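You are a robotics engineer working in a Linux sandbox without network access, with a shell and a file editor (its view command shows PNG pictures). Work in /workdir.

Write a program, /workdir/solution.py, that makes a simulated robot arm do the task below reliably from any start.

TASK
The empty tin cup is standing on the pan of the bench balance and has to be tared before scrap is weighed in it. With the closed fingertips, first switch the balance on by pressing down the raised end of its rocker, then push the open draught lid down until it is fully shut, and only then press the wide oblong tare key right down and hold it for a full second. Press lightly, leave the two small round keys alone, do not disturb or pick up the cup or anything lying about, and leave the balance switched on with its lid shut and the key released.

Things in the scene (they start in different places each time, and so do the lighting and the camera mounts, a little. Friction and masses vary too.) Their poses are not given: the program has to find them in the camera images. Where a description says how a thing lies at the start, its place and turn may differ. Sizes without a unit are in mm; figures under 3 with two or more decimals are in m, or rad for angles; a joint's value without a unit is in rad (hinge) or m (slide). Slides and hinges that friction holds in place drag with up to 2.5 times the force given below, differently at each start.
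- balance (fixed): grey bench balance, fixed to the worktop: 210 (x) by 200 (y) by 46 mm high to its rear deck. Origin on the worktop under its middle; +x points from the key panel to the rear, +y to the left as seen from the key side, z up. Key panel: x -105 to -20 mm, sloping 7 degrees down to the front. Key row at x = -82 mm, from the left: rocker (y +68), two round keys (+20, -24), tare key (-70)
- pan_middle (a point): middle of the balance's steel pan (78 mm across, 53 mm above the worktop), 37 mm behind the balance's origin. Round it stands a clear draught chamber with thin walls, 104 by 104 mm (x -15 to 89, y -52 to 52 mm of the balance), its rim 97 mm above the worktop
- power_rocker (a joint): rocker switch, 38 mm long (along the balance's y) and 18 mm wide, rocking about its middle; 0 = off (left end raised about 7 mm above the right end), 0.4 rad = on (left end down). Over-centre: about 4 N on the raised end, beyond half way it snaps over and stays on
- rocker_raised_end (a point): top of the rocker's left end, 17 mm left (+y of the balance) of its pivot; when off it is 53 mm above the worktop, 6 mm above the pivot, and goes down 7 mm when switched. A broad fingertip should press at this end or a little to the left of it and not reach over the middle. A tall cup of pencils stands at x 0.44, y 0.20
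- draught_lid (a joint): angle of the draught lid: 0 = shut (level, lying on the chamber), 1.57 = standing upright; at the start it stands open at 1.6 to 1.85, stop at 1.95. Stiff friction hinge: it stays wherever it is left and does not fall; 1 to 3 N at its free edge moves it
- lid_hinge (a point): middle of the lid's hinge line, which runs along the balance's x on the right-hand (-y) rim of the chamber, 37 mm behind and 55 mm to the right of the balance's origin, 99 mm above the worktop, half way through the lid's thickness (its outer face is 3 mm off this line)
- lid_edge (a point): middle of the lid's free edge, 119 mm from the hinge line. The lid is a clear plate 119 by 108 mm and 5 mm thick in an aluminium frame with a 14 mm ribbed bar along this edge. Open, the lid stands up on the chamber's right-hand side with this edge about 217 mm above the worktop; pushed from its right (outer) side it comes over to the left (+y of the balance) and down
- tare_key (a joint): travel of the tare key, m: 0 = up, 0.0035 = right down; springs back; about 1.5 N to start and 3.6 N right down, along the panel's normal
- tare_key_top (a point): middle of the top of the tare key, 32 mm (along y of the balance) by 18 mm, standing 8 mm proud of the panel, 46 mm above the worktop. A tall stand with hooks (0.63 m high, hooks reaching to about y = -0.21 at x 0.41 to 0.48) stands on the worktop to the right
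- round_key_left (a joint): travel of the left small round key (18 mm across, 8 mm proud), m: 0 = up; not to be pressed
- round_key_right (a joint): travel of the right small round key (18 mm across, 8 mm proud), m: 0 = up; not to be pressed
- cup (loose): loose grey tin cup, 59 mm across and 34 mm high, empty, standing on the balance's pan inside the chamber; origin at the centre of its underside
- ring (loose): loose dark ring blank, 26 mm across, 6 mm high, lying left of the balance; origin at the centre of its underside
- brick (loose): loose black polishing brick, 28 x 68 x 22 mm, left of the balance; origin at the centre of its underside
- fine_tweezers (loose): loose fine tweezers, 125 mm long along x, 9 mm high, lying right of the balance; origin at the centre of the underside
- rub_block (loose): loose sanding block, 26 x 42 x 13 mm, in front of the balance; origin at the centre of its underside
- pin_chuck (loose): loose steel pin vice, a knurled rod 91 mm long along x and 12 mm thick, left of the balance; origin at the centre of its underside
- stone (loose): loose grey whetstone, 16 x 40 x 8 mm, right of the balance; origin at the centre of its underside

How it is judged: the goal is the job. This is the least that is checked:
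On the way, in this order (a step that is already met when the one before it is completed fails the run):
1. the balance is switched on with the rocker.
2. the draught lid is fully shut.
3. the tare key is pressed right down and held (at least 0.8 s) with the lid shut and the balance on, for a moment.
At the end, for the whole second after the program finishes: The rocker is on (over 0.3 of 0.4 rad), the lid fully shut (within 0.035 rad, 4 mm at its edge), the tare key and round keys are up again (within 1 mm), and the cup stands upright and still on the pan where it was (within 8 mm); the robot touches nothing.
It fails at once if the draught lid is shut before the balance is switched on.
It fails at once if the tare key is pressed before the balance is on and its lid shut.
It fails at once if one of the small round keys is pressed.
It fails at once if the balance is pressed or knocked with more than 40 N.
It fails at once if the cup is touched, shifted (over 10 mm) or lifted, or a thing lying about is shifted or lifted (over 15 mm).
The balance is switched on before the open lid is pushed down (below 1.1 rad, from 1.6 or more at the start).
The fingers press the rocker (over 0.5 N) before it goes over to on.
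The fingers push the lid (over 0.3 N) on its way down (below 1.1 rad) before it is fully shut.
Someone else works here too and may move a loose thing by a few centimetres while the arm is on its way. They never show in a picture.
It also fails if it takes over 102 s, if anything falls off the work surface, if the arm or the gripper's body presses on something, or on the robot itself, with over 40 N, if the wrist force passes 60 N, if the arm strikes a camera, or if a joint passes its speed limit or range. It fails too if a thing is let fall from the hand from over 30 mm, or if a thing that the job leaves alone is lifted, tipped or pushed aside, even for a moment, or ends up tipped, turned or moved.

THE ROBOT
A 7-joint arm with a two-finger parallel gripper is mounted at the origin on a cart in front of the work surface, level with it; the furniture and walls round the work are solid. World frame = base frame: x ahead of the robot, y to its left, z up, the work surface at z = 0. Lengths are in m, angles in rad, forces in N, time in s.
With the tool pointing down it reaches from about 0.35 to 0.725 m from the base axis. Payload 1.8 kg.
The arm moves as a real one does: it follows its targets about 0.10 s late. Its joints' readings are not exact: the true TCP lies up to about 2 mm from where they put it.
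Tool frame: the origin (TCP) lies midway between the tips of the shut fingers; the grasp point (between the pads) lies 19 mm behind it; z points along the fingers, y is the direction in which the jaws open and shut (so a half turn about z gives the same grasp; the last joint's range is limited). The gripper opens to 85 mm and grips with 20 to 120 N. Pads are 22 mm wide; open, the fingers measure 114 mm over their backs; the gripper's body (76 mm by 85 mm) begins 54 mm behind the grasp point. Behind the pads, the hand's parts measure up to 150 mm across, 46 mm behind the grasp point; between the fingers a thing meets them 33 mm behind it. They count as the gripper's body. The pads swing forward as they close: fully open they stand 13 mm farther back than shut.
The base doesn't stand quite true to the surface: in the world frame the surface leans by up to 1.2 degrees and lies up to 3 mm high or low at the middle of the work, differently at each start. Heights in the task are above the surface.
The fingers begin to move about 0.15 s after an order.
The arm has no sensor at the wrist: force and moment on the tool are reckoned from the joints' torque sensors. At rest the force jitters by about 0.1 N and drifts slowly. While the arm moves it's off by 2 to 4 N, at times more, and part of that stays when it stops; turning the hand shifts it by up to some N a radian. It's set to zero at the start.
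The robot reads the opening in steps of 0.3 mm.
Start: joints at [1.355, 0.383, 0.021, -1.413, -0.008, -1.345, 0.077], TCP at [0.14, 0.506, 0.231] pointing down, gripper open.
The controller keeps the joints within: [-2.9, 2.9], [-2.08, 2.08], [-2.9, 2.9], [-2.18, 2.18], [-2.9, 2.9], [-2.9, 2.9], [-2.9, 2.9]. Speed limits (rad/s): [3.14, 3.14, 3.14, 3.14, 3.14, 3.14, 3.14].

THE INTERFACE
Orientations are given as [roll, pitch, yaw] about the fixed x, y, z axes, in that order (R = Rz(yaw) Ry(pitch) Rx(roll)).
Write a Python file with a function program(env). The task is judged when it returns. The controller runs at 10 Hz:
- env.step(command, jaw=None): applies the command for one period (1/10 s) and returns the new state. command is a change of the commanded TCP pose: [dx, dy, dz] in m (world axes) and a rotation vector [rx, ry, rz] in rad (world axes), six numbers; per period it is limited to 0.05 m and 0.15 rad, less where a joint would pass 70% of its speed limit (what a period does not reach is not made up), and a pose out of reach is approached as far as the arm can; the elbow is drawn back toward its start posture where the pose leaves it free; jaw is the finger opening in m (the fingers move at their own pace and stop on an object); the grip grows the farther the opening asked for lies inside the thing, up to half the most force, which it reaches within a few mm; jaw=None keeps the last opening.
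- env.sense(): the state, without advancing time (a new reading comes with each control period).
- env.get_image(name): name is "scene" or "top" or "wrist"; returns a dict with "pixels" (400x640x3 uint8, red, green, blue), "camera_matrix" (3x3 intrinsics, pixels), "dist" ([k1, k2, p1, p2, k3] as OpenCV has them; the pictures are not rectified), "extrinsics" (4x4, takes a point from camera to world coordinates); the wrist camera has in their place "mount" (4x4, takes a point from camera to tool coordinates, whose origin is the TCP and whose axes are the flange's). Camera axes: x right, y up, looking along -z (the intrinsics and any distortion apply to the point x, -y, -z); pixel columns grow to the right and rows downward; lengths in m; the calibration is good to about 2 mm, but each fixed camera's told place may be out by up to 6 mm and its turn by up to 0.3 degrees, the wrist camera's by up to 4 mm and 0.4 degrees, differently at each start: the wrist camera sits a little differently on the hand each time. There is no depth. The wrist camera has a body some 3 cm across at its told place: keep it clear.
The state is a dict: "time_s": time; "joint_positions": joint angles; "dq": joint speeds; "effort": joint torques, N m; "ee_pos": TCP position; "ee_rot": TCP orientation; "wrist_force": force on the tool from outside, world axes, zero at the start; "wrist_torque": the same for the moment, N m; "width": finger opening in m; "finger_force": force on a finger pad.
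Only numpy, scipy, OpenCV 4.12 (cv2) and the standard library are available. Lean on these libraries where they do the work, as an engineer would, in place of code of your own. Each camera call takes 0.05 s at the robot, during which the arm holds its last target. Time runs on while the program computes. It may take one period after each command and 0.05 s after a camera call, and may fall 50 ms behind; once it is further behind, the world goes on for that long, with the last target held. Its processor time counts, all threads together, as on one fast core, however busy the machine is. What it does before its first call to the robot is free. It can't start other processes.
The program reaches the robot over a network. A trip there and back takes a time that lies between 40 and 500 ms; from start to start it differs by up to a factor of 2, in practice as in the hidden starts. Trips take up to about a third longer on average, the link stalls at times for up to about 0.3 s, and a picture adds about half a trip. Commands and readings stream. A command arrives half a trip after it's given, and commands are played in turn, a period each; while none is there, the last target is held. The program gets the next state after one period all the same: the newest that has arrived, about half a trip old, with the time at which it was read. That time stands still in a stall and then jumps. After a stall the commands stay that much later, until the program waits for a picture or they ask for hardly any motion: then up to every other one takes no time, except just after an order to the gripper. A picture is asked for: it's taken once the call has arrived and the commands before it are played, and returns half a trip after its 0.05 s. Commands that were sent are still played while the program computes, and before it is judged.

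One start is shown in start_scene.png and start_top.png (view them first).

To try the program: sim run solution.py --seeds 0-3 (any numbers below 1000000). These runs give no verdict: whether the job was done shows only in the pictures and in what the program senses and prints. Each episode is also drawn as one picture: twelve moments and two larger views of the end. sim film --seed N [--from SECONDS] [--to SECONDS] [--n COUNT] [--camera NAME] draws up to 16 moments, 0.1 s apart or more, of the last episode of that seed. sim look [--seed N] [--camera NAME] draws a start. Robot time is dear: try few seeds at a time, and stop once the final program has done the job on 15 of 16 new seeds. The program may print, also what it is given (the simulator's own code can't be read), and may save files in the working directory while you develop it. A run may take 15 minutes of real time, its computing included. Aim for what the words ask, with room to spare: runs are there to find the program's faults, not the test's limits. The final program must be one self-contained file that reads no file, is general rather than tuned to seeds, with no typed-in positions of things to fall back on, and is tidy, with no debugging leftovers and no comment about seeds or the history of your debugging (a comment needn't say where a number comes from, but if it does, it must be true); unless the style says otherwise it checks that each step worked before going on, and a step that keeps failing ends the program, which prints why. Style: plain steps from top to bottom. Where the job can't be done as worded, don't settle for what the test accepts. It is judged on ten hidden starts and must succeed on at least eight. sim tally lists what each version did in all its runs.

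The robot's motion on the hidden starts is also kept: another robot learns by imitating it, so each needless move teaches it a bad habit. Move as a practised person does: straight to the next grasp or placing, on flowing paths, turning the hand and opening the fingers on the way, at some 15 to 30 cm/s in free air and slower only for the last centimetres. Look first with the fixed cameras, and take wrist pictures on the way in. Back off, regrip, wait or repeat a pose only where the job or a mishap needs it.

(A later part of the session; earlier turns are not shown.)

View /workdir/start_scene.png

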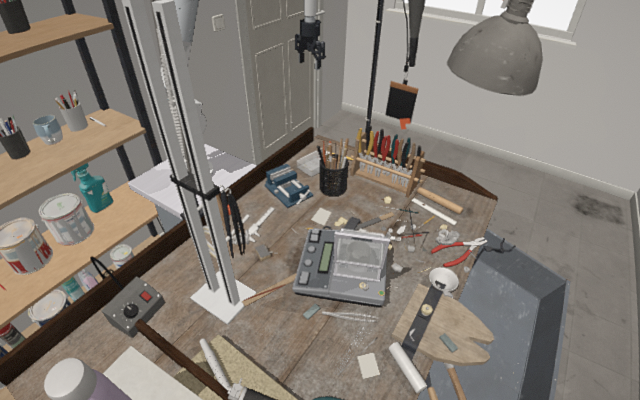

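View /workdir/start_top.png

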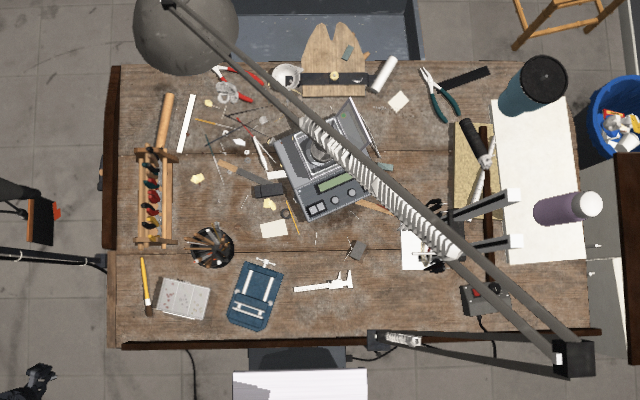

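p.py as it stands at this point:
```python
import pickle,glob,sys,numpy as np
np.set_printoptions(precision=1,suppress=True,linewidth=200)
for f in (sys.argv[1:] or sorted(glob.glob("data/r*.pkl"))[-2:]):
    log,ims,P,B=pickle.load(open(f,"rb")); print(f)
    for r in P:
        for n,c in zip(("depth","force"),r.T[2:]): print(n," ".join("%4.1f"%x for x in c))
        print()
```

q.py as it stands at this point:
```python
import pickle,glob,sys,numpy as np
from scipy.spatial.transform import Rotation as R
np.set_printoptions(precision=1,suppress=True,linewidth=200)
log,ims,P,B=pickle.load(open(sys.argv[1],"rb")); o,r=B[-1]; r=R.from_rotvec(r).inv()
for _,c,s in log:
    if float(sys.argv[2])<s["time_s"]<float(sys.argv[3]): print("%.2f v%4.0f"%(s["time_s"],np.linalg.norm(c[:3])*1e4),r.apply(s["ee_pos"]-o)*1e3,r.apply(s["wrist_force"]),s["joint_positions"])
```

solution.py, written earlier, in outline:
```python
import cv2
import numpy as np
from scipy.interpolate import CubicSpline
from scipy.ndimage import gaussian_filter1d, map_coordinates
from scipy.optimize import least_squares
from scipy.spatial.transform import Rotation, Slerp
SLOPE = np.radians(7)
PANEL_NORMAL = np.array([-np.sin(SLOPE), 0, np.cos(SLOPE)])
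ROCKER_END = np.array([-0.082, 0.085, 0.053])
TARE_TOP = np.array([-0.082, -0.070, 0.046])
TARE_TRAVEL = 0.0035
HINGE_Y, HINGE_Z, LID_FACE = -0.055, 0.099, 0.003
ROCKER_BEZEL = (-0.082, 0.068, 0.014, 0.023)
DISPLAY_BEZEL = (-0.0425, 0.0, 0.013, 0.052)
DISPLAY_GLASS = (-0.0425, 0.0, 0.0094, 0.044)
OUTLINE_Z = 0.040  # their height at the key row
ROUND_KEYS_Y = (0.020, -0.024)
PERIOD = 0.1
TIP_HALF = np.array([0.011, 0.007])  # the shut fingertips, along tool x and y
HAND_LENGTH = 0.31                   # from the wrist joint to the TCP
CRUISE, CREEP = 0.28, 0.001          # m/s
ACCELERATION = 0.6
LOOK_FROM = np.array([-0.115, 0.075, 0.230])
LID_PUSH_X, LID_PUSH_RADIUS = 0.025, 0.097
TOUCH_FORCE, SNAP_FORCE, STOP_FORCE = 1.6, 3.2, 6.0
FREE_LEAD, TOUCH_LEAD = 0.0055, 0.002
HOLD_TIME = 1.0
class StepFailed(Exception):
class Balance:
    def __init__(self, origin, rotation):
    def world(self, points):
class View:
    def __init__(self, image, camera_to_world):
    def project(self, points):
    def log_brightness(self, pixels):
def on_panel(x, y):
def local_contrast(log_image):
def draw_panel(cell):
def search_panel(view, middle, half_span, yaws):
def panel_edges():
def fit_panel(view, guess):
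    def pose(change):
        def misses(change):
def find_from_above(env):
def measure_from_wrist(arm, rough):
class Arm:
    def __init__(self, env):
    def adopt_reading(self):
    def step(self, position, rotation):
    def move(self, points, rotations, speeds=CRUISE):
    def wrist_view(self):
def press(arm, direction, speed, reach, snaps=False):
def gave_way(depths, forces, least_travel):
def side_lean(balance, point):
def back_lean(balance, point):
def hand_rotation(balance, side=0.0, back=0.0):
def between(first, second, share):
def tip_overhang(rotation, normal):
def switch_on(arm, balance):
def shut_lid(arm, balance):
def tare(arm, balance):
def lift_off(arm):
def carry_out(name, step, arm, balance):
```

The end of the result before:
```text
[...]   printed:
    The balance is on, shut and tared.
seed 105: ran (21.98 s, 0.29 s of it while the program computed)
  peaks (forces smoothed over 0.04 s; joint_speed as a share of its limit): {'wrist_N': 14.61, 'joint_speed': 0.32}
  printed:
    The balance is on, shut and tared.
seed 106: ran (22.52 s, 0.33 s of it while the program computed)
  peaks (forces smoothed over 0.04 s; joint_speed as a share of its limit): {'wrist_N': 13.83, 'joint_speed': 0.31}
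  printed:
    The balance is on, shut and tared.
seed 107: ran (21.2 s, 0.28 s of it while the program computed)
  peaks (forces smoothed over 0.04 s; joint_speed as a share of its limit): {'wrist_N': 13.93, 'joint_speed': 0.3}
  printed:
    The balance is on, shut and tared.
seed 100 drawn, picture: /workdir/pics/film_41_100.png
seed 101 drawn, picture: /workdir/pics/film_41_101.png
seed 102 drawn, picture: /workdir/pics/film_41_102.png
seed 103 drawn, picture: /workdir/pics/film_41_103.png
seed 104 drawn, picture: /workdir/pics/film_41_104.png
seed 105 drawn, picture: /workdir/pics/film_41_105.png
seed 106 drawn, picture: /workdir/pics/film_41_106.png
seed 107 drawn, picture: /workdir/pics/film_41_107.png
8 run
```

```bash
cd /workdir; cat > t.py <<'E'
import sys,time,pickle,glob
import numpy as np, cv2
if len(sys.argv)>1: cv2.setNumThreads(0)
import solution as S
from scipy.spatial.transform import Rotation as Rot
log,ims,P,B=pickle.load(open("data/r1799218194700304889.pkl","rb"))
def T(n,f):
    a,b=time.process_time(),time.thread_time(); r=f(); c=time.process_time(); d=time.thread_time(); time.sleep(.3); print(n,"all %.3f main %.3f after %.3f"%(c-a,d-b,time.process_time()-c)); return r
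class E:
    def get_image(s,n): return ims[0][1] if n=="top" else ims[1][1]
    def sense(s): return ims[1][1]["state"]
    def step(s,*a): return s.sense()
time.sleep(.5)
r=T("top",lambda:S.find_from_above(E())); a=S.Arm(E())
T("move",lambda:a.move([a.position+.1,a.position+[0,.2,0]],[a.rotation]*2)); v=a.wrist_view()
g=T("search",lambda:S.search_panel(v,r.origin,.15,r.rotation.as_rotvec()[2]+np.radians(np.arange(-4,5))))
T("fit",lambda:S.fit_panel(v,g))
E
python3 t.py; python3 t.py 1; env | grep -i thread
python3 - <<'E'
import cv2,numpy as np
t=[cv2.imread(f"/workdir/pics/film_41_{s}.png")[675:] for s in range(100,108)]
cv2.imwrite("/workdir/o.png",cv2.resize(np.vstack([np.hstack(t[i:i+2]) for i in range(0,8,2)]),None,fx=.85,fy=.85,interpolation=cv2.INTER_AREA))
E
```

View /workdir/o.png

```text
top all 0.546 main 0.337 after 0.000
move all 0.006 main 0.006 after 0.000
search all 0.019 main 0.019 after 0.000
fit all 0.049 main 0.049 after 0.000
top all 0.555 main 0.347 after 0.000
move all 0.008 main 0.008 after 0.000
search all 0.028 main 0.028 after 0.000
fit all 0.059 main 0.059 after 0.000
```

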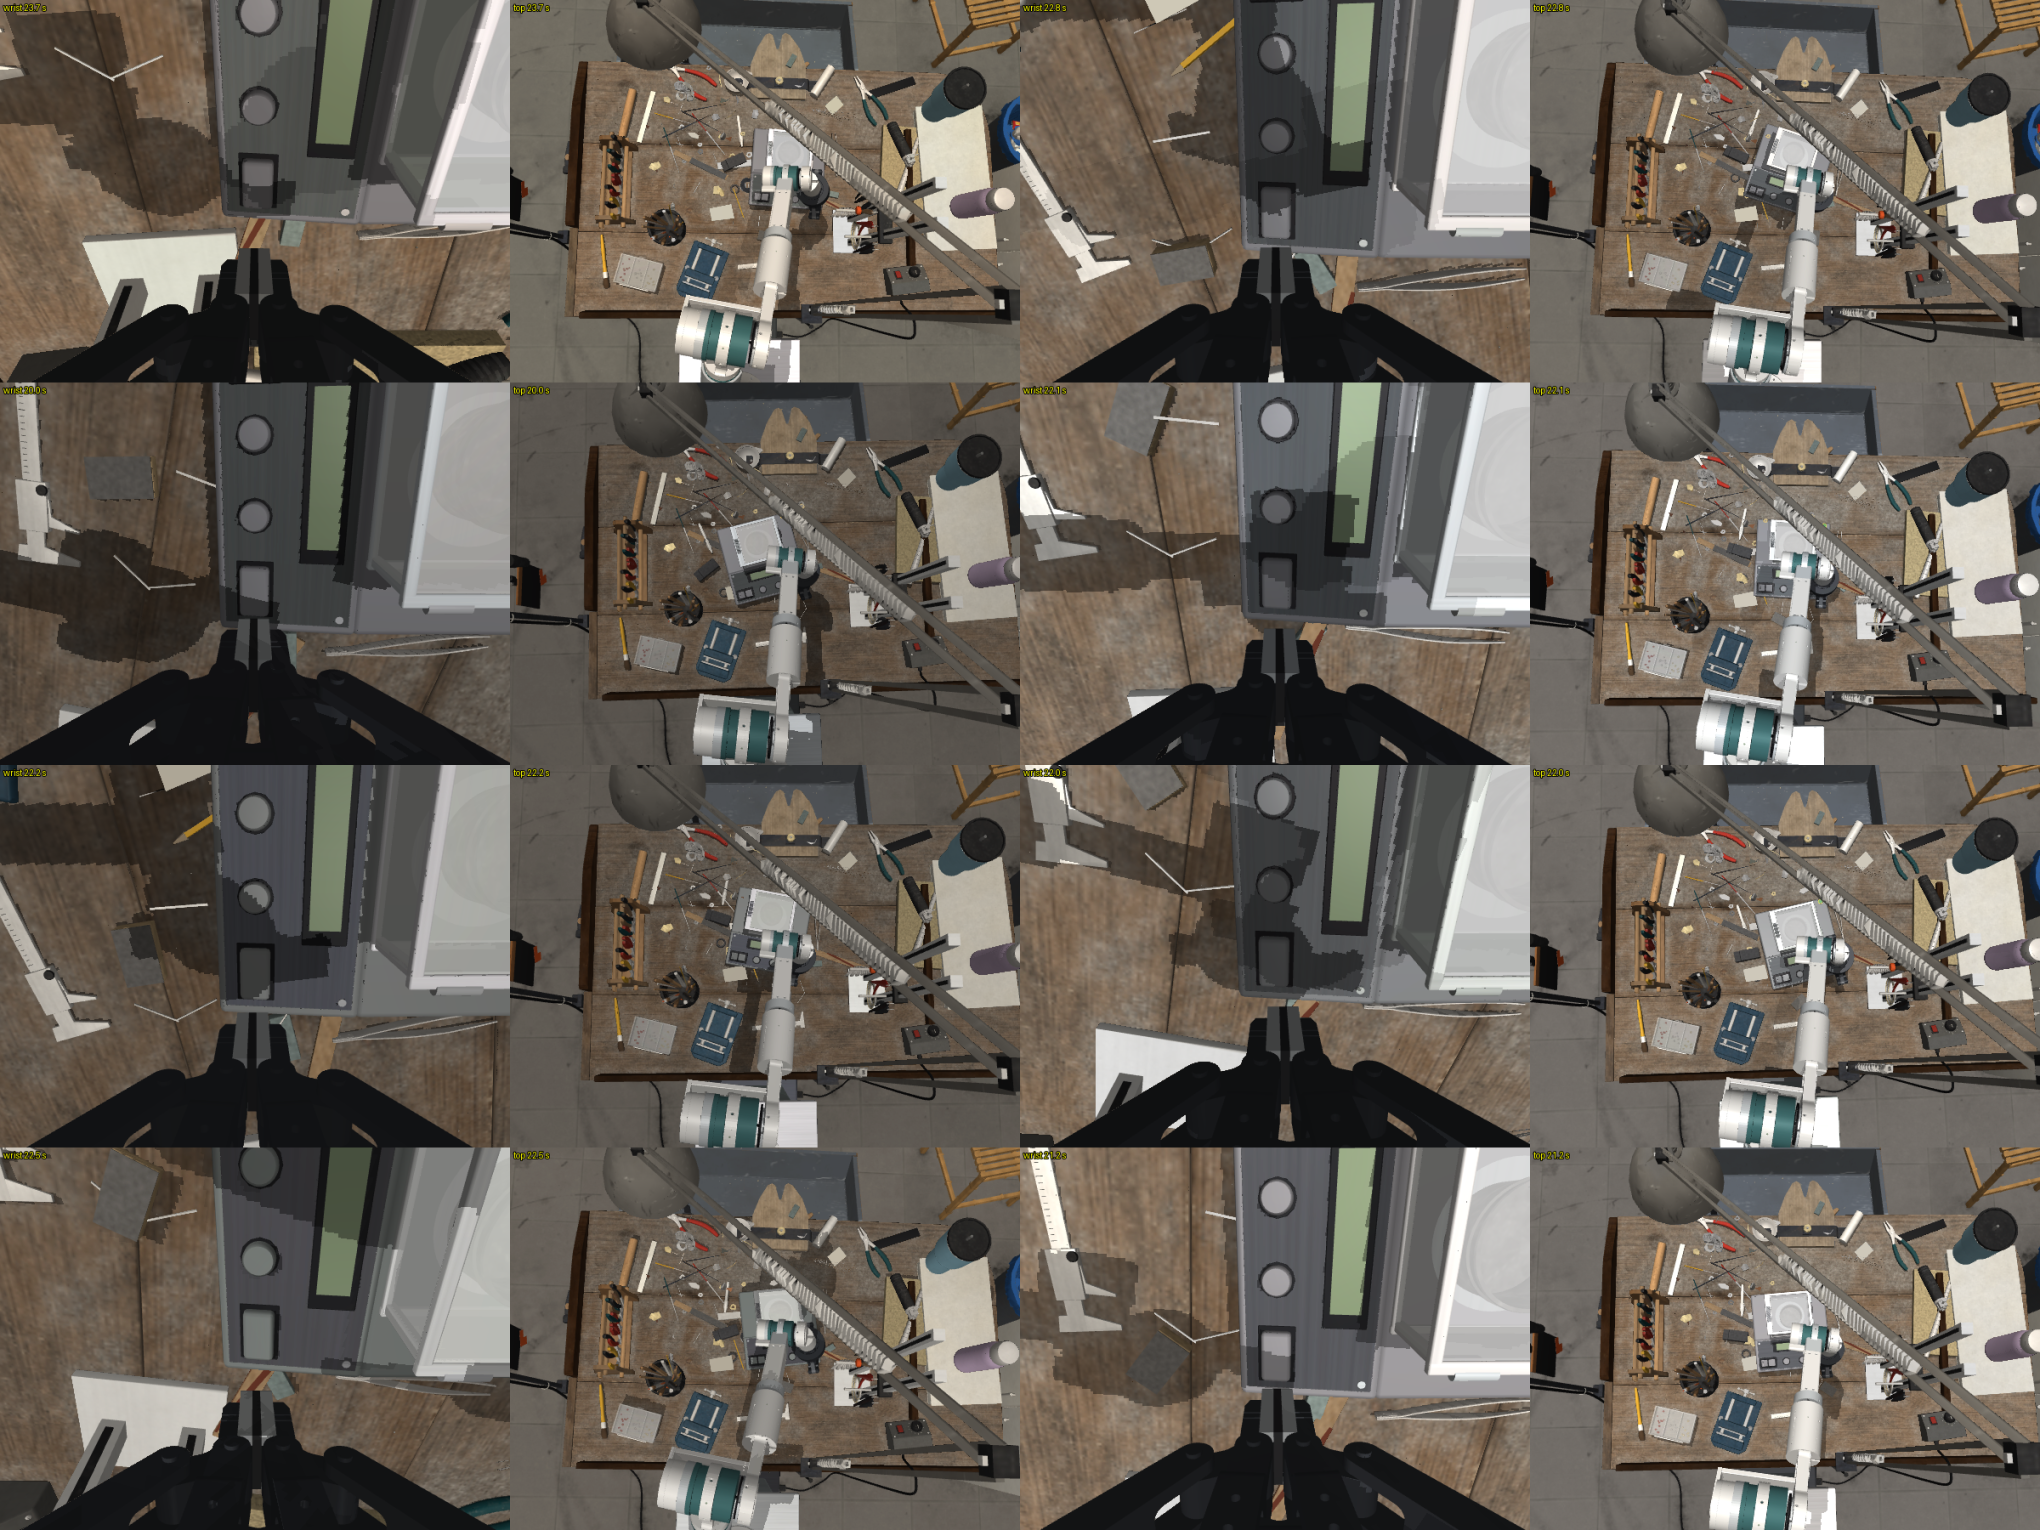

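```bash
cd /workdir; sim run solution.py --seeds 108-115 | grep -v drawn; python3 - <<'E'
import cv2,numpy as np,glob
t=[cv2.imread(glob.glob(f"/workdir/pics/film_*_{s}.png")[0])[675:] for s in range(108,116)]
cv2.imwrite("/workdir/o.png",cv2.resize(np.vstack([np.hstack(t[i:i+2]) for i in range(0,8,2)]),None,fx=.85,fy=.85,interpolation=cv2.INTER_AREA))
E
sim tally
```

View /workdir/o.png

```text
seed 108: ran (21.22 s, 0.33 s of it while the program computed)
  peaks (forces smoothed over 0.04 s; joint_speed as a share of its limit): {'wrist_N': 12.98, 'joint_speed': 0.27}
  printed:
    The balance is on, shut and tared.
seed 109: ran (23.42 s, 0.11 s of it while the program computed)
  peaks (forces smoothed over 0.04 s; joint_speed as a share of its limit): {'wrist_N': 9.71, 'joint_speed': 0.27}
  printed:
    The balance is on, shut and tared.
seed 110: ran (21.12 s, 0.34 s of it while the program computed)
  peaks (forces smoothed over 0.04 s; joint_speed as a share of its limit): {'wrist_N': 12.98, 'joint_speed': 0.36}
  printed:
    The balance is on, shut and tared.
seed 111: ran (22.1 s, 0.35 s of it while the program computed)
  peaks (forces smoothed over 0.04 s; joint_speed as a share of its limit): {'wrist_N': 14.34, 'joint_speed': 0.25}
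  printed:
    The balance is on, shut and tared.
seed 112: ran (20.69 s, 0.23 s of it while the program computed)
  peaks (forces smoothed over 0.04 s; joint_speed as a share of its limit): {'wrist_N': 10.48, 'joint_speed': 0.28}
  printed:
    The balance is on, shut and tared.
seed 113: ran (21.68 s, 0.33 s of it while the program computed)
  peaks (forces smoothed over 0.04 s; joint_speed as a share of its limit): {'wrist_N': 13.6, 'joint_speed': 0.35}
  printed:
    The balance is on, shut and tared.
seed 114: ran (20.92 s, 0.76 s of it while the program computed)
  peaks (forces smoothed over 0.04 s; joint_speed as a share of its limit): {'wrist_N': 12.87, 'joint_speed': 0.3}
  printed:
    The balance is on, shut and tared.
seed 115: ran (20.79 s, 0.62 s of it while the program computed)
  peaks (forces smoothed over 0.04 s; joint_speed as a share of its limit): {'wrist_N': 12.51, 'joint_speed': 0.3}
  printed:
    The balance is on, shut and tared.
8 run
version 1, grab.py: 4 runs, on seeds 0-3; peak wrist force 1 N, highest fall 0 mm, largest shift of a thing to be left alone 2 mm
version 2, grab.py: 16 runs, on seeds 4-19; peak wrist force 1 N, highest fall 0 mm, largest shift of a thing to be left alone 2 mm
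version 3, ex.py: 1 runs, on seeds 0; peak wrist force 0 N, highest fall 0 mm, largest shift of a thing to be left alone 0 mm
version 4, ex.py: 1 runs, on seeds 0; peak wrist force 12 N, highest fall 0 mm, largest shift of a thing to be left alone 1 mm
version 5, dev.py: 2 runs, on seeds 0-1; peak wrist force 13 N, highest fall 0 mm, largest shift of a thing to be left alone 1 mm
version 6, dev.py: 4 runs, on seeds 11-14; peak wrist force 15 N, highest fall 0 mm, largest shift of a thing to be left alone 1 mm
version 7, dev.py: 4 runs, on seeds 3,8,15,20; peak wrist force 16 N, highest fall 0 mm, largest shift of a thing to be left alone 2 mm
version 8, devf.py: 1 runs, on seeds 21; peak wrist force 11 N, highest fall 0 mm, largest shift of a thing to be left alone 1 mm
version 9, solution.py as it stands: 16 runs, on seeds 100-115; peak wrist force 16 N, highest fall 0 mm, largest shift of a thing to be left alone 2 mm
```

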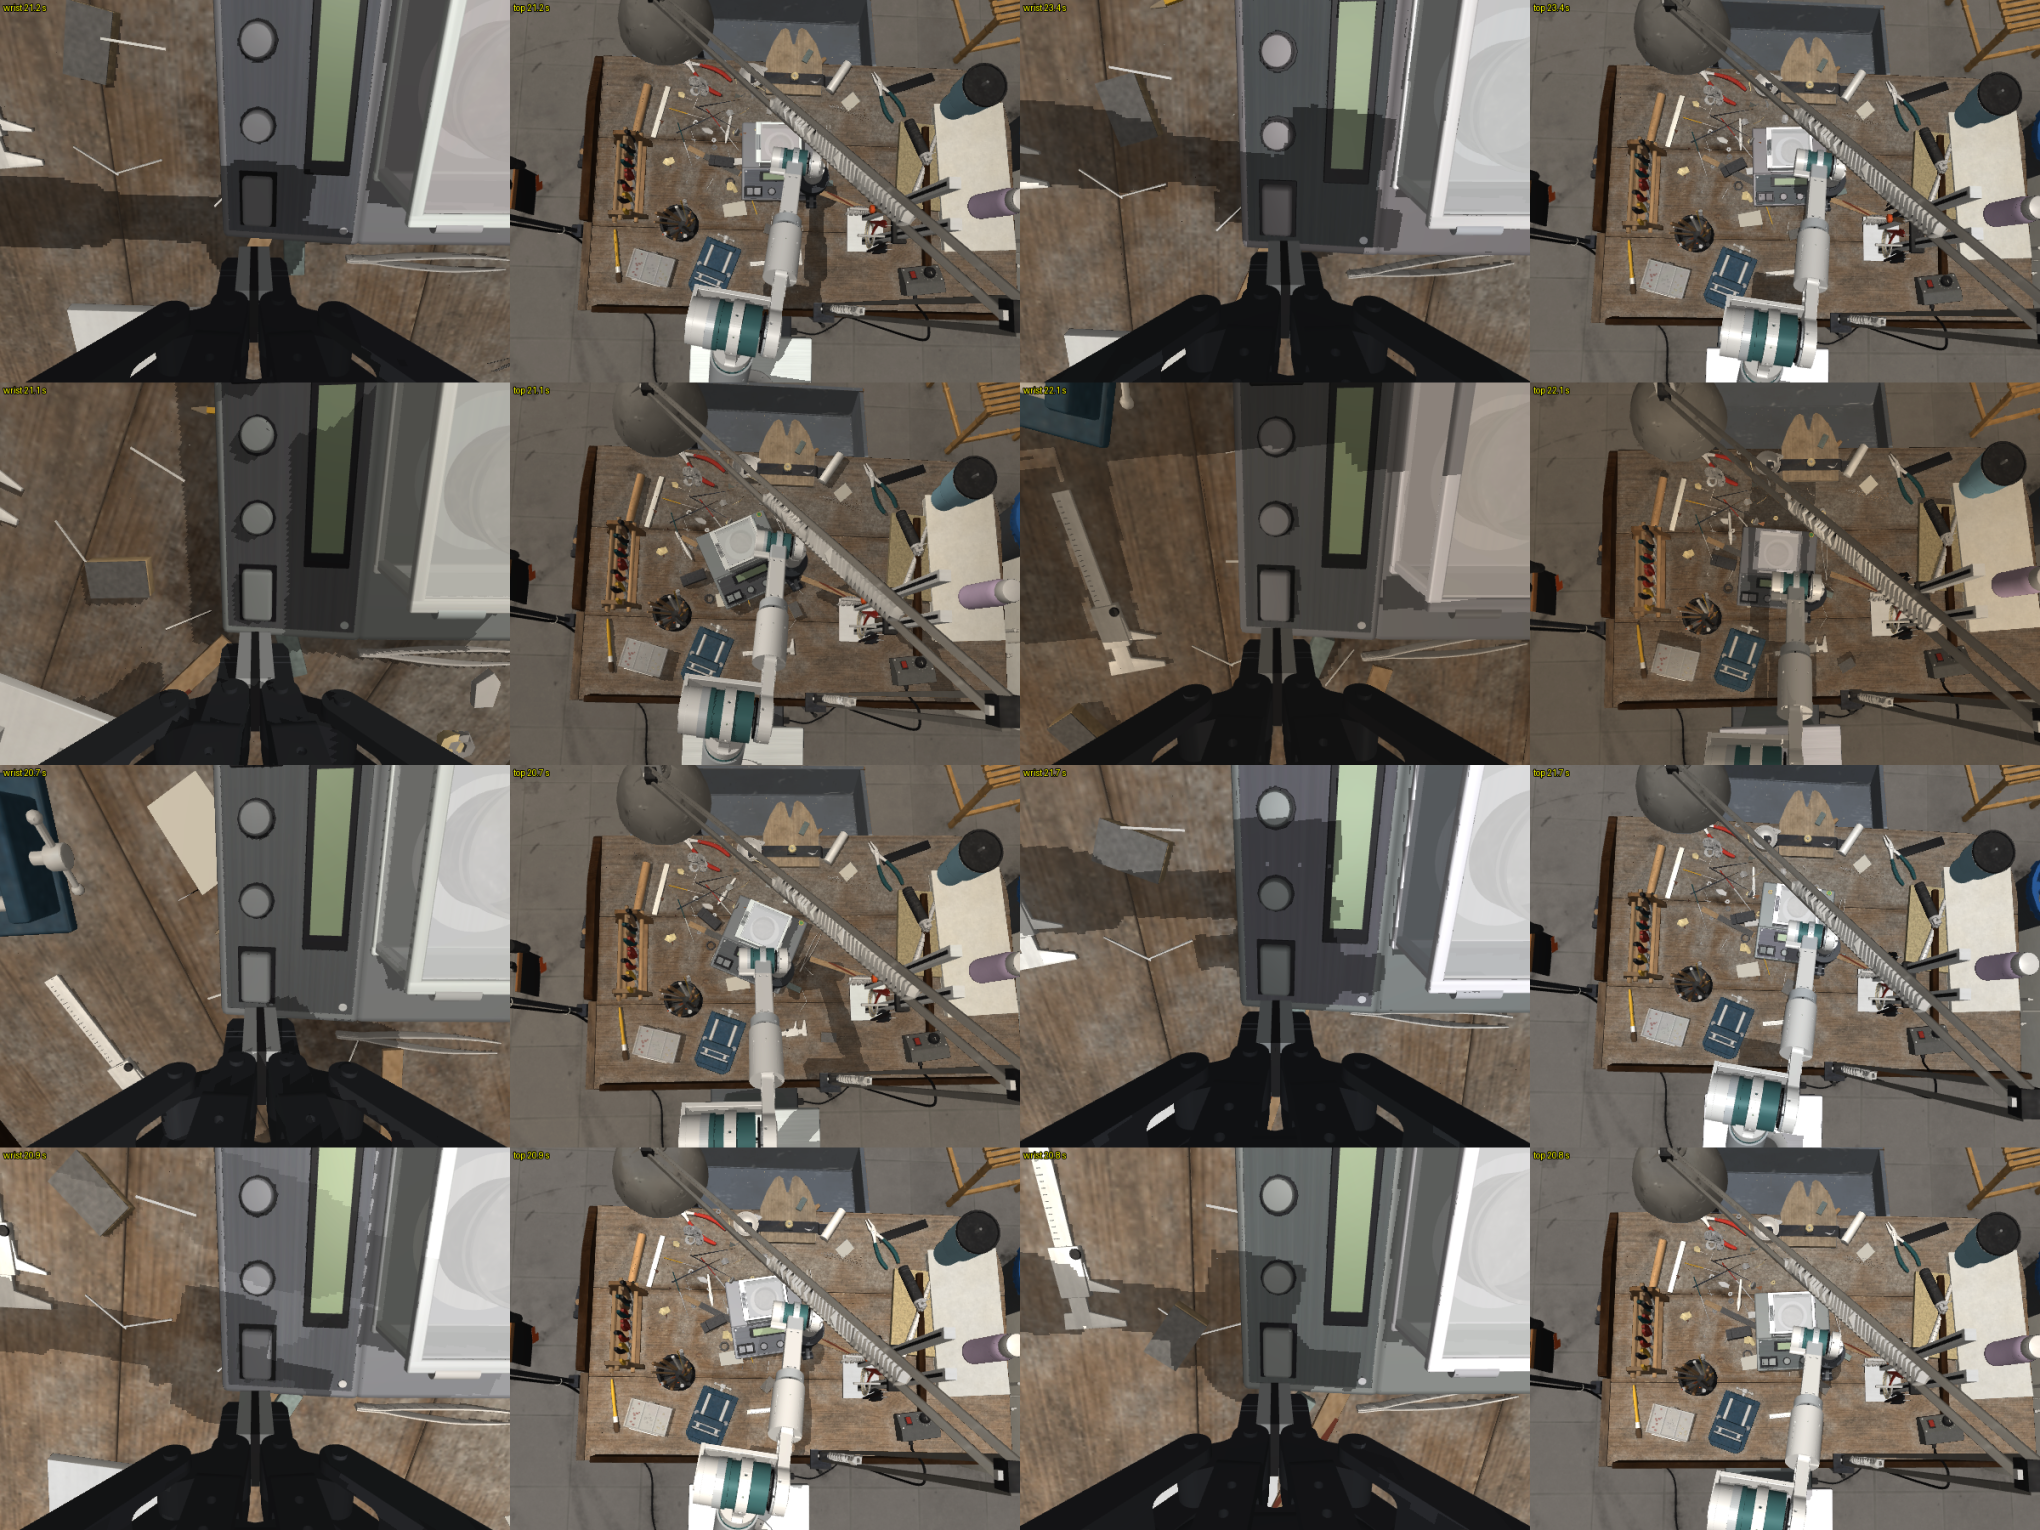

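```bash
cd /workdir; for s in $(seq 100 115); do sim film --seed $s --from 13.4 --to 13.5 --n 1 --camera wrist; done > films.txt; python3 - <<'E'
import cv2,numpy as np
t=[cv2.imread(l.split()[-1]) for l in open("/workdir/films.txt")]; print(t[0].shape)
def c(i):
    h,w=i.shape[:2]; return cv2.resize(cv2.convertScaleAbs(i[int(.25*h):int(.75*h),:int(.38*w)],alpha=1.6),(456,450),interpolation=cv2.INTER_CUBIC)
cv2.imwrite("/workdir/o.png",np.vstack([np.hstack([c(x) for x in t[i:i+4]]) for i in range(0,16,4)]))
E
```

View /workdir/o.png

```text
(450, 1200, 3)
```

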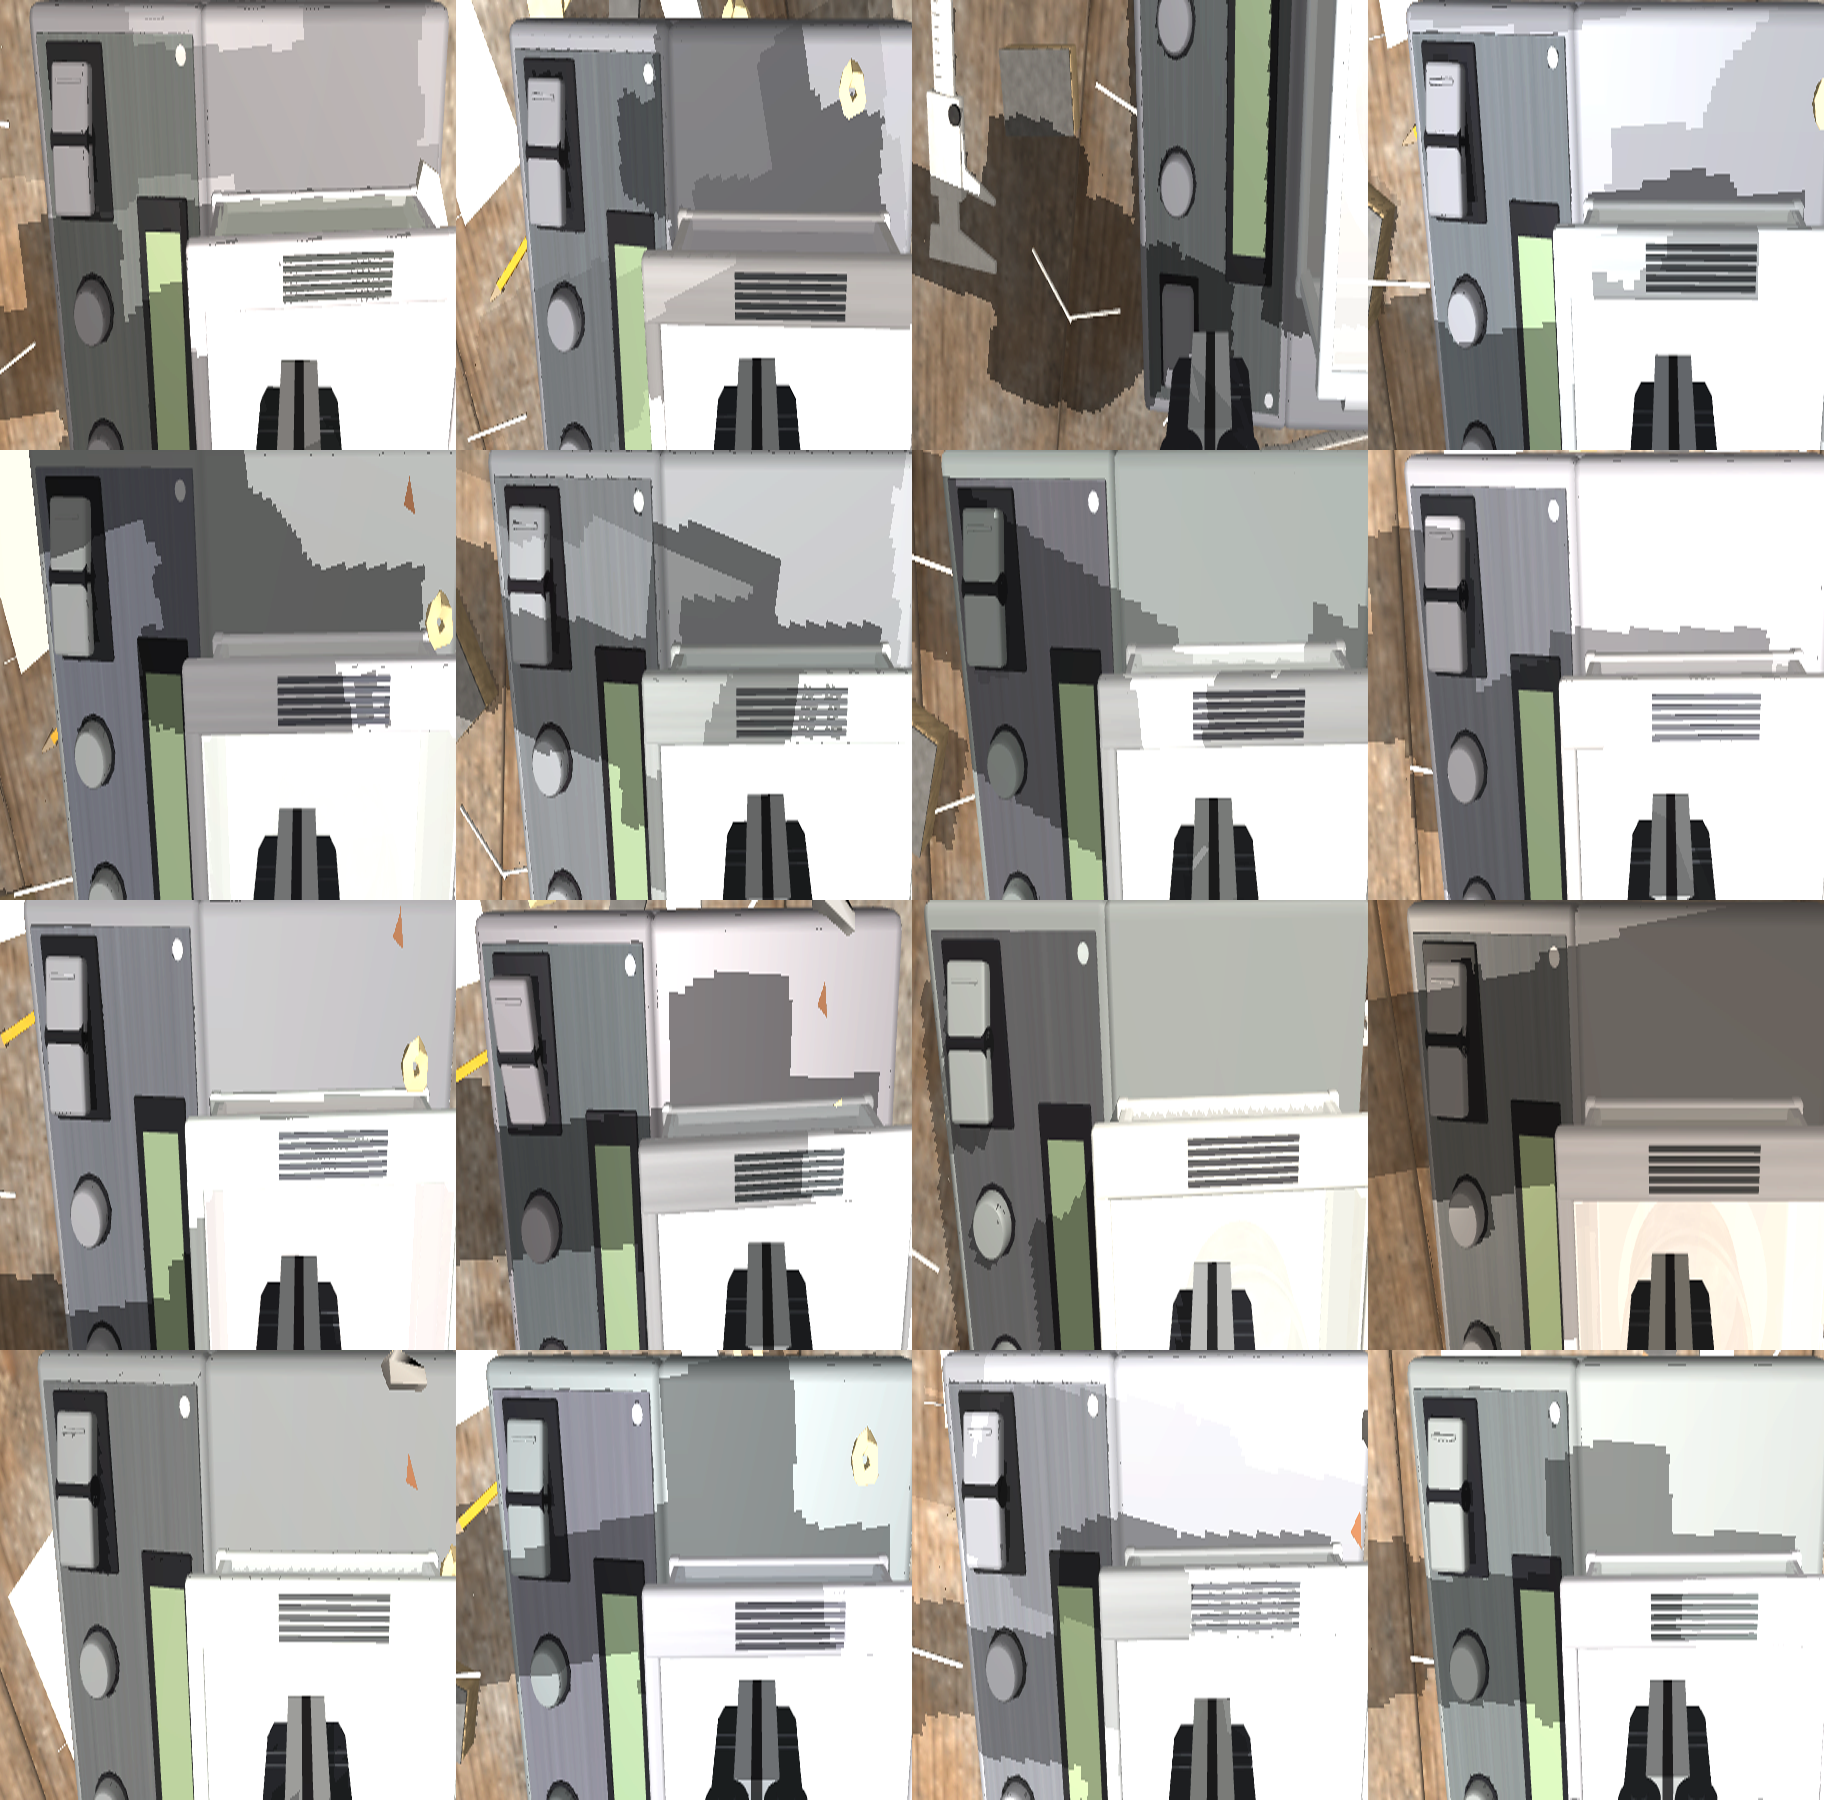

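```bash
cd /workdir; sim film --seed 109 --from 6 --to 10.5 --n 16 --camera wrist; cat solution.py hook.py > dev.py; sim run dev.py --seeds 109; f=$(ls data/r*.pkl | tail -1); python3 p.py $f; python3 q.py $f 5 10.5
```

```text
picture: /workdir/pics/part_19_109.png
seed 109: ran (23.55 s, 0.23 s of it while the program computed)
  peaks (forces smoothed over 0.04 s; joint_speed as a share of its limit): {'wrist_N': 13.5, 'joint_speed': 0.27}
  printed:
    pose [ 0.63   -0.0454  0.0066] [0. 0. 2.]
    press t 6.1-10.8 stop 15.4 force 0.8
      gave way at 11.4, 6.0 N
    press t 14.5-16.5 stop 3.0 force 6.2
    press t 18.1-19.9 stop 5.3 force 7.0
    The balance is on, shut and tared.
    z after 0.0022
    data/r1799218819551184998.pkl
seed 109 drawn, picture: /workdir/pics/film_50_109.png
1 run
data/r1799218819551184998.pkl
depth -27.1 -16.0 -9.2 -5.4 -2.8 -1.2 -0.3  0.5  1.6  1.9  3.1  3.9  4.5  5.1  5.7  6.6  7.2  8.0  8.3  8.8  9.1  9.2  9.5  9.8 10.0 10.2 10.4 10.6 10.6 10.7 10.8 11.1 11.4 11.6 11.8 12.0 12.1 12.2 12.7 13.1 13.7 13.9 14.0 14.1 14.2 14.3 14.9 15.3 15.4
force  0.0  0.0  0.0  0.0  0.0  0.0  0.0  0.0  1.1  0.8  1.4  1.4  1.7  2.0  2.3  2.0  2.4  2.8  2.6  2.3  2.6  2.5  2.5  2.5  2.5  2.4  2.6  3.2  3.9  4.4  5.8  5.5  6.0  5.5  5.5  5.6  5.7  5.5  5.2  4.6  3.6  1.8  0.8  0.5  0.6  0.7  0.7  0.6  0.8

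depth -44.7 -28.3 -16.7 -11.0 -4.4 -2.1 -1.2  0.1  0.2  0.7  1.1  1.3  1.8  2.2  2.7  2.8  2.8  2.9  3.0  3.0
force  0.0  0.0  0.0  0.0  0.0  0.0  0.0  0.0  0.0  0.0  0.1  0.2  0.3  0.3  0.3  1.5  2.1  4.1  4.9  6.2

depth -34.2 -21.2 -11.2 -6.1 -3.1 -1.4 -0.5  0.2  0.7  1.3  1.5  2.4  3.0  3.7  4.3  4.9  5.2  5.3  5.3
force  0.0  0.0  0.0  0.0  0.0  0.0  0.0  0.0  0.0  0.0  1.6  1.9  2.2  2.6  3.1  3.1  6.0  6.9  7.0

5.07 v 196 [-115.8   63.5  229.3] [-1.9 -1.5 -0.1] [ 0.2  0.4 -0.2 -1.4  0.1 -1.3 -1.6]
5.17 v 248 [-115.8   63.5  229.3] [-1.9 -1.4 -0.1] [ 0.2  0.4 -0.2 -1.4  0.1 -1.3 -1.6]
5.26 v 264 [-115.3   63.8  229.2] [-1.6 -1.4 -0.6] [ 0.2  0.4 -0.2 -1.4  0.1 -1.3 -1.6]
5.36 v 237 [-112.7   65.5  224.2] [-1.9 -2.5  1.1] [ 0.2  0.4 -0.2 -1.4  0.1 -1.3 -1.6]
5.47 v 184 [-109.9   69.7  210.7] [-2.5 -1.9  0.4] [ 0.2  0.4 -0.2 -1.5  0.1 -1.3 -1.6]
5.56 v 131 [-106.4   72.6  195.3] [-1.2 -0.6  0.5] [ 0.2  0.4 -0.2 -1.5  0.1 -1.2 -1.6]
5.67 v  81 [-101.7   76.8  177.2] [-0.5 -1.4  1.9] [ 0.2  0.4 -0.1 -1.5  0.1 -1.2 -1.5]
5.78 v  48 [-96.1  83.1 151.2] [-1.2 -1.6  0.1] [ 0.2  0.5 -0.1 -1.5  0.1 -1.2 -1.5]
5.86 v  28 [-92.1  86.7 130.8] [-0.3 -1.6  0.2] [ 0.2  0.5 -0.1 -1.5  0.1 -1.1 -1.5]
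5.95 v  17 [-87.8  89.  110.8] [-0.1 -0.6  1.7] [ 0.2  0.5 -0.1 -1.5  0.1 -1.1 -1.5]
6.07 v  10 [-85.3  90.9  91.4] [-1.8 -1.4  0.1] [ 0.2  0.6 -0.1 -1.6  0.1 -1.  -1.5]
6.17 v   8 [-84.5  90.7  80.4] [-1.5 -1.8 -0.8] [ 0.2  0.6 -0.1 -1.6  0.1 -1.  -1.5]
6.27 v   8 [-84.1  90.3  73.5] [-1.4 -2.5 -0.4] [ 0.2  0.6 -0.1 -1.6  0.1 -1.  -1.5]
6.36 v   8 [-83.9  90.1  69.7] [-1.  -2.3 -0.4] [ 0.2  0.6 -0.1 -1.6  0.1 -1.  -1.5]
6.46 v   8 [-83.8  89.9  67.2] [-0.5 -1.8 -0.4] [ 0.2  0.6 -0.1 -1.6  0.1 -1.  -1.5]
6.57 v   8 [-83.7  89.8  65.6] [-0.9 -1.9  0. ] [ 0.2  0.6 -0.1 -1.6  0.1 -1.  -1.5]
6.66 v   8 [-83.7  89.8  64.6] [-1.1 -1.8  0.7] [ 0.2  0.6 -0.1 -1.6  0.1 -1.  -1.5]
6.75 v   7 [-83.7  89.8  63.8] [-0.7 -2.2  1. ] [ 0.2  0.6 -0.1 -1.6  0.1 -1.  -1.5]
6.88 v   5 [-83.6  89.8  62.8] [-0.8 -2.4  1.1] [ 0.2  0.6 -0.1 -1.6  0.1 -1.  -1.5]
6.92 v   8 [-83.6  89.8  62.4] [-0.8 -2.1  0.8] [ 0.2  0.6 -0.1 -1.6  0.1 -1.  -1.5]
7.06 v   6 [-83.5  89.8  61.3] [-0.7 -2.   1.4] [ 0.2  0.6 -0.1 -1.6  0.1 -1.  -1.5]
7.16 v   8 [-83.4  89.8  60.5] [-0.6 -1.7  1.5] [ 0.2  0.6 -0.1 -1.6  0.  -1.  -1.5]
7.25 v   8 [-83.3  89.8  59.8] [-0.6 -1.6  1.8] [ 0.2  0.6 -0.1 -1.6  0.  -1.  -1.5]
7.34 v   1 [-83.3  89.8  59.2] [-0.9 -1.9  2. ] [ 0.2  0.6 -0.1 -1.6  0.  -1.  -1.5]
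7.44 v   1 [-83.2  89.8  58.6] [-0.9 -1.6  2.3] [ 0.2  0.6 -0.1 -1.6  0.  -1.  -1.5]
7.57 v   1 [-83.1  89.8  57.7] [-1.1 -1.3  2. ] [ 0.2  0.6 -0.1 -1.6  0.  -1.  -1.5]
7.67 v   1 [-83.   89.8  57.1] [-1.3 -1.4  2.4] [ 0.2  0.6 -0.1 -1.6  0.  -1.  -1.5]
7.77 v   1 [-82.9  89.8  56.3] [-2.  -1.7  2.7] [ 0.2  0.6 -0.1 -1.6  0.  -1.  -1.5]
7.81 v   5 [-82.9  89.8  56. ] [-2.2 -1.7  2.5] [ 0.2  0.6 -0.1 -1.6  0.  -1.  -1.5]
7.97 v   3 [-82.9  89.8  55.5] [-2.4 -2.   2.2] [ 0.2  0.6 -0.1 -1.6  0.  -1.  -1.5]
8.07 v   5 [-82.9  89.8  55.3] [-2.4 -2.2  2.4] [ 0.2  0.6 -0.  -1.6  0.  -1.  -1.5]
8.13 v   2 [-82.9  89.8  55.1] [-2.4 -2.3  2.3] [ 0.2  0.6 -0.  -1.6  0.  -1.  -1.5]
8.26 v   2 [-82.9  89.8  54.9] [-2.5 -2.3  2.3] [ 0.2  0.6 -0.  -1.6  0.  -1.  -1.5]
8.38 v   3 [-82.9  89.8  54.6] [-2.3 -2.4  2.3] [ 0.2  0.6 -0.  -1.6  0.  -1.  -1.5]
8.46 v   3 [-82.8  89.8  54.4] [-2.2 -2.3  2.4] [ 0.2  0.6 -0.  -1.6  0.  -0.9 -1.5]
8.55 v   2 [-82.7  89.8  54.1] [-2.2 -2.4  2.3] [ 0.2  0.6 -0.  -1.6  0.  -0.9 -1.5]
8.66 v   2 [-82.7  89.8  53.9] [-2.4 -2.4  2.4] [ 0.2  0.6 -0.  -1.6  0.  -0.9 -1.5]
8.77 v   2 [-82.7  89.8  53.8] [-2.7 -2.2  3. ] [ 0.2  0.6 -0.  -1.6  0.  -0.9 -1.5]
8.87 v   1 [-82.7  89.8  53.7] [-2.6 -2.2  3.7] [ 0.2  0.6 -0.  -1.6  0.  -0.9 -1.5]
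8.93 v   1 [-82.7  89.8  53.7] [-2.3 -2.3  4.2] [ 0.2  0.6 -0.  -1.6  0.  -0.9 -1.5]
9.06 v   1 [-82.7  89.8  53.6] [-2.3 -2.2  5.6] [ 0.2  0.6 -0.  -1.6  0.  -0.9 -1.5]
9.17 v   1 [-82.7  89.8  53.3] [-2.2 -2.3  5.4] [ 0.2  0.6 -0.  -1.6  0.  -0.9 -1.5]
9.27 v   2 [-82.6  89.9  53. ] [-2.3 -2.3  5.9] [ 0.2  0.6 -0.  -1.6  0.  -0.9 -1.5]
9.37 v   3 [-82.6  90.   52.8] [-2.  -2.3  5.4] [ 0.2  0.6 -0.  -1.6  0.  -0.9 -1.5]
9.47 v   2 [-82.6  90.1  52.6] [-2.2 -1.8  5.3] [ 0.2  0.6 -0.  -1.6  0.  -0.9 -1.5]
9.56 v   2 [-82.6  90.1  52.4] [-2.2 -1.8  5.5] [ 0.2  0.6 -0.  -1.6  0.  -0.9 -1.5]
9.67 v   2 [-82.5  90.1  52.2] [-2.3 -1.5  5.6] [ 0.2  0.6 -0.  -1.6  0.  -0.9 -1.5]
9.74 v   2 [-82.5  90.2  52.1] [-2.3 -1.3  5.3] [ 0.2  0.6 -0.  -1.6  0.  -0.9 -1.5]
9.84 v   1 [-82.5  90.3  51.7] [-1.9 -1.3  5.1] [ 0.2  0.6 -0.  -1.6  0.  -0.9 -1.5]
9.92 v   4 [-82.4  90.3  51.3] [-1.7 -1.4  4.5] [ 0.2  0.6 -0.  -1.6  0.  -0.9 -1.5]
10.06 v   4 [-82.3  90.4  50.7] [-1.3 -1.3  3.6] [ 0.2  0.6 -0.  -1.6  0.  -0.9 -1.5]
10.17 v   6 [-82.3  89.3  50.5] [-1.  -1.5  1.8] [ 0.2  0.6 -0.  -1.6  0.  -0.9 -1.5]
10.28 v   2 [-82.3  88.7  50.4] [-0.6 -1.3  0.8] [ 0.2  0.6 -0.  -1.6  0.  -0.9 -1.5]
10.38 v   1 [-82.3  89.2  50.3] [-0.2 -1.1  0.6] [ 0.2  0.6 -0.  -1.6  0.  -0.9 -1.5]
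10.46 v   1 [-82.2  89.4  50.2] [ 0.2 -1.1  0.7] [ 0.2  0.6 -0.  -1.6  0.  -0.9 -1.5]
```

View /workdir/pics/part_19_109.png

```bash
cd /workdir; python3 - <<'E'
import pickle,glob,numpy as np
for f in sorted(glob.glob("data/r*.pkl")):
    log,ims,P,B=pickle.load(open(f,"rb"))
    r=P[0]; print(f[-10:]," ".join("%.1f/%.1f"%(d,F) for d,F in r[:,2:] if d>r[-1,2]-9))
E
```

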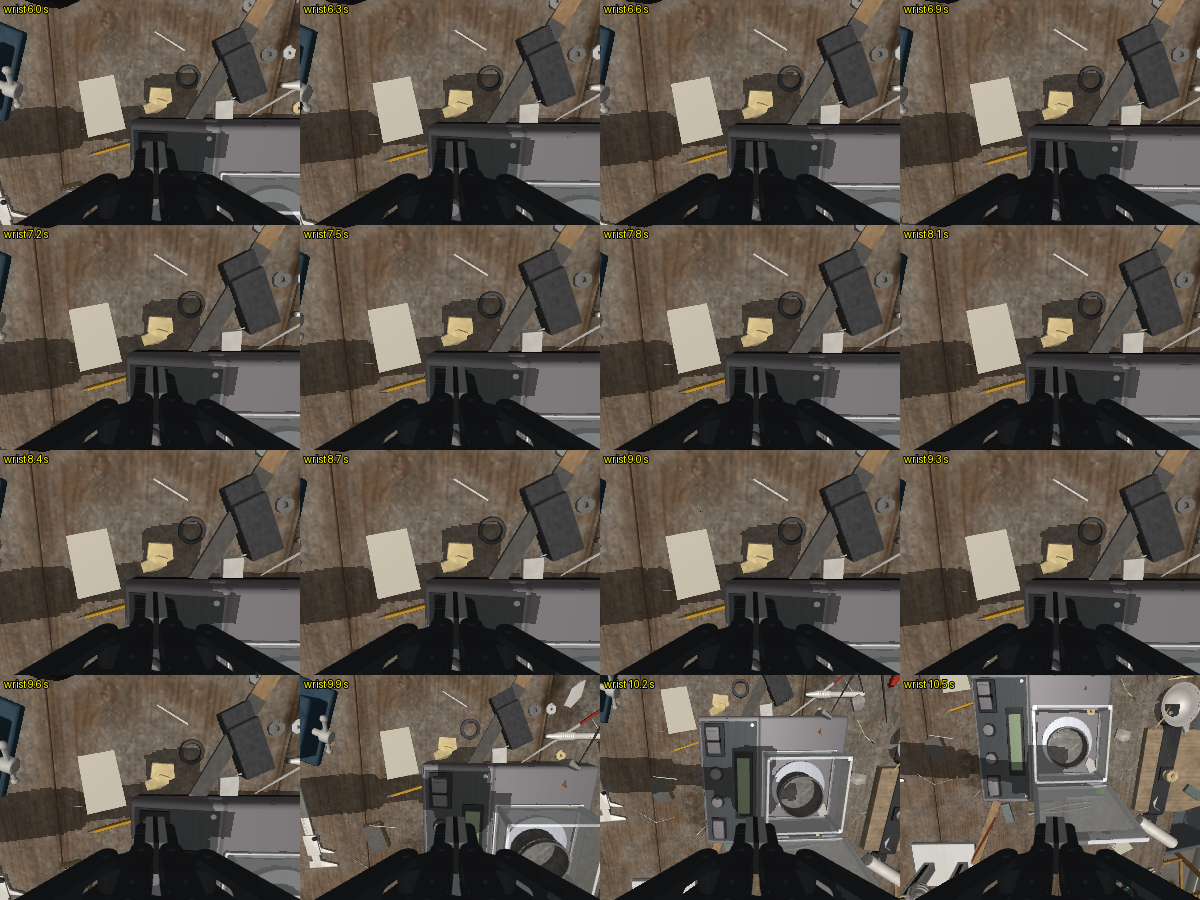

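```text
Traceback (most recent call last):
  File "<stdin>", line 4, in <module>
  File "<stdin>", line 4, in <genexpr>
ValueError: too many values to unpack (expected 2)
```

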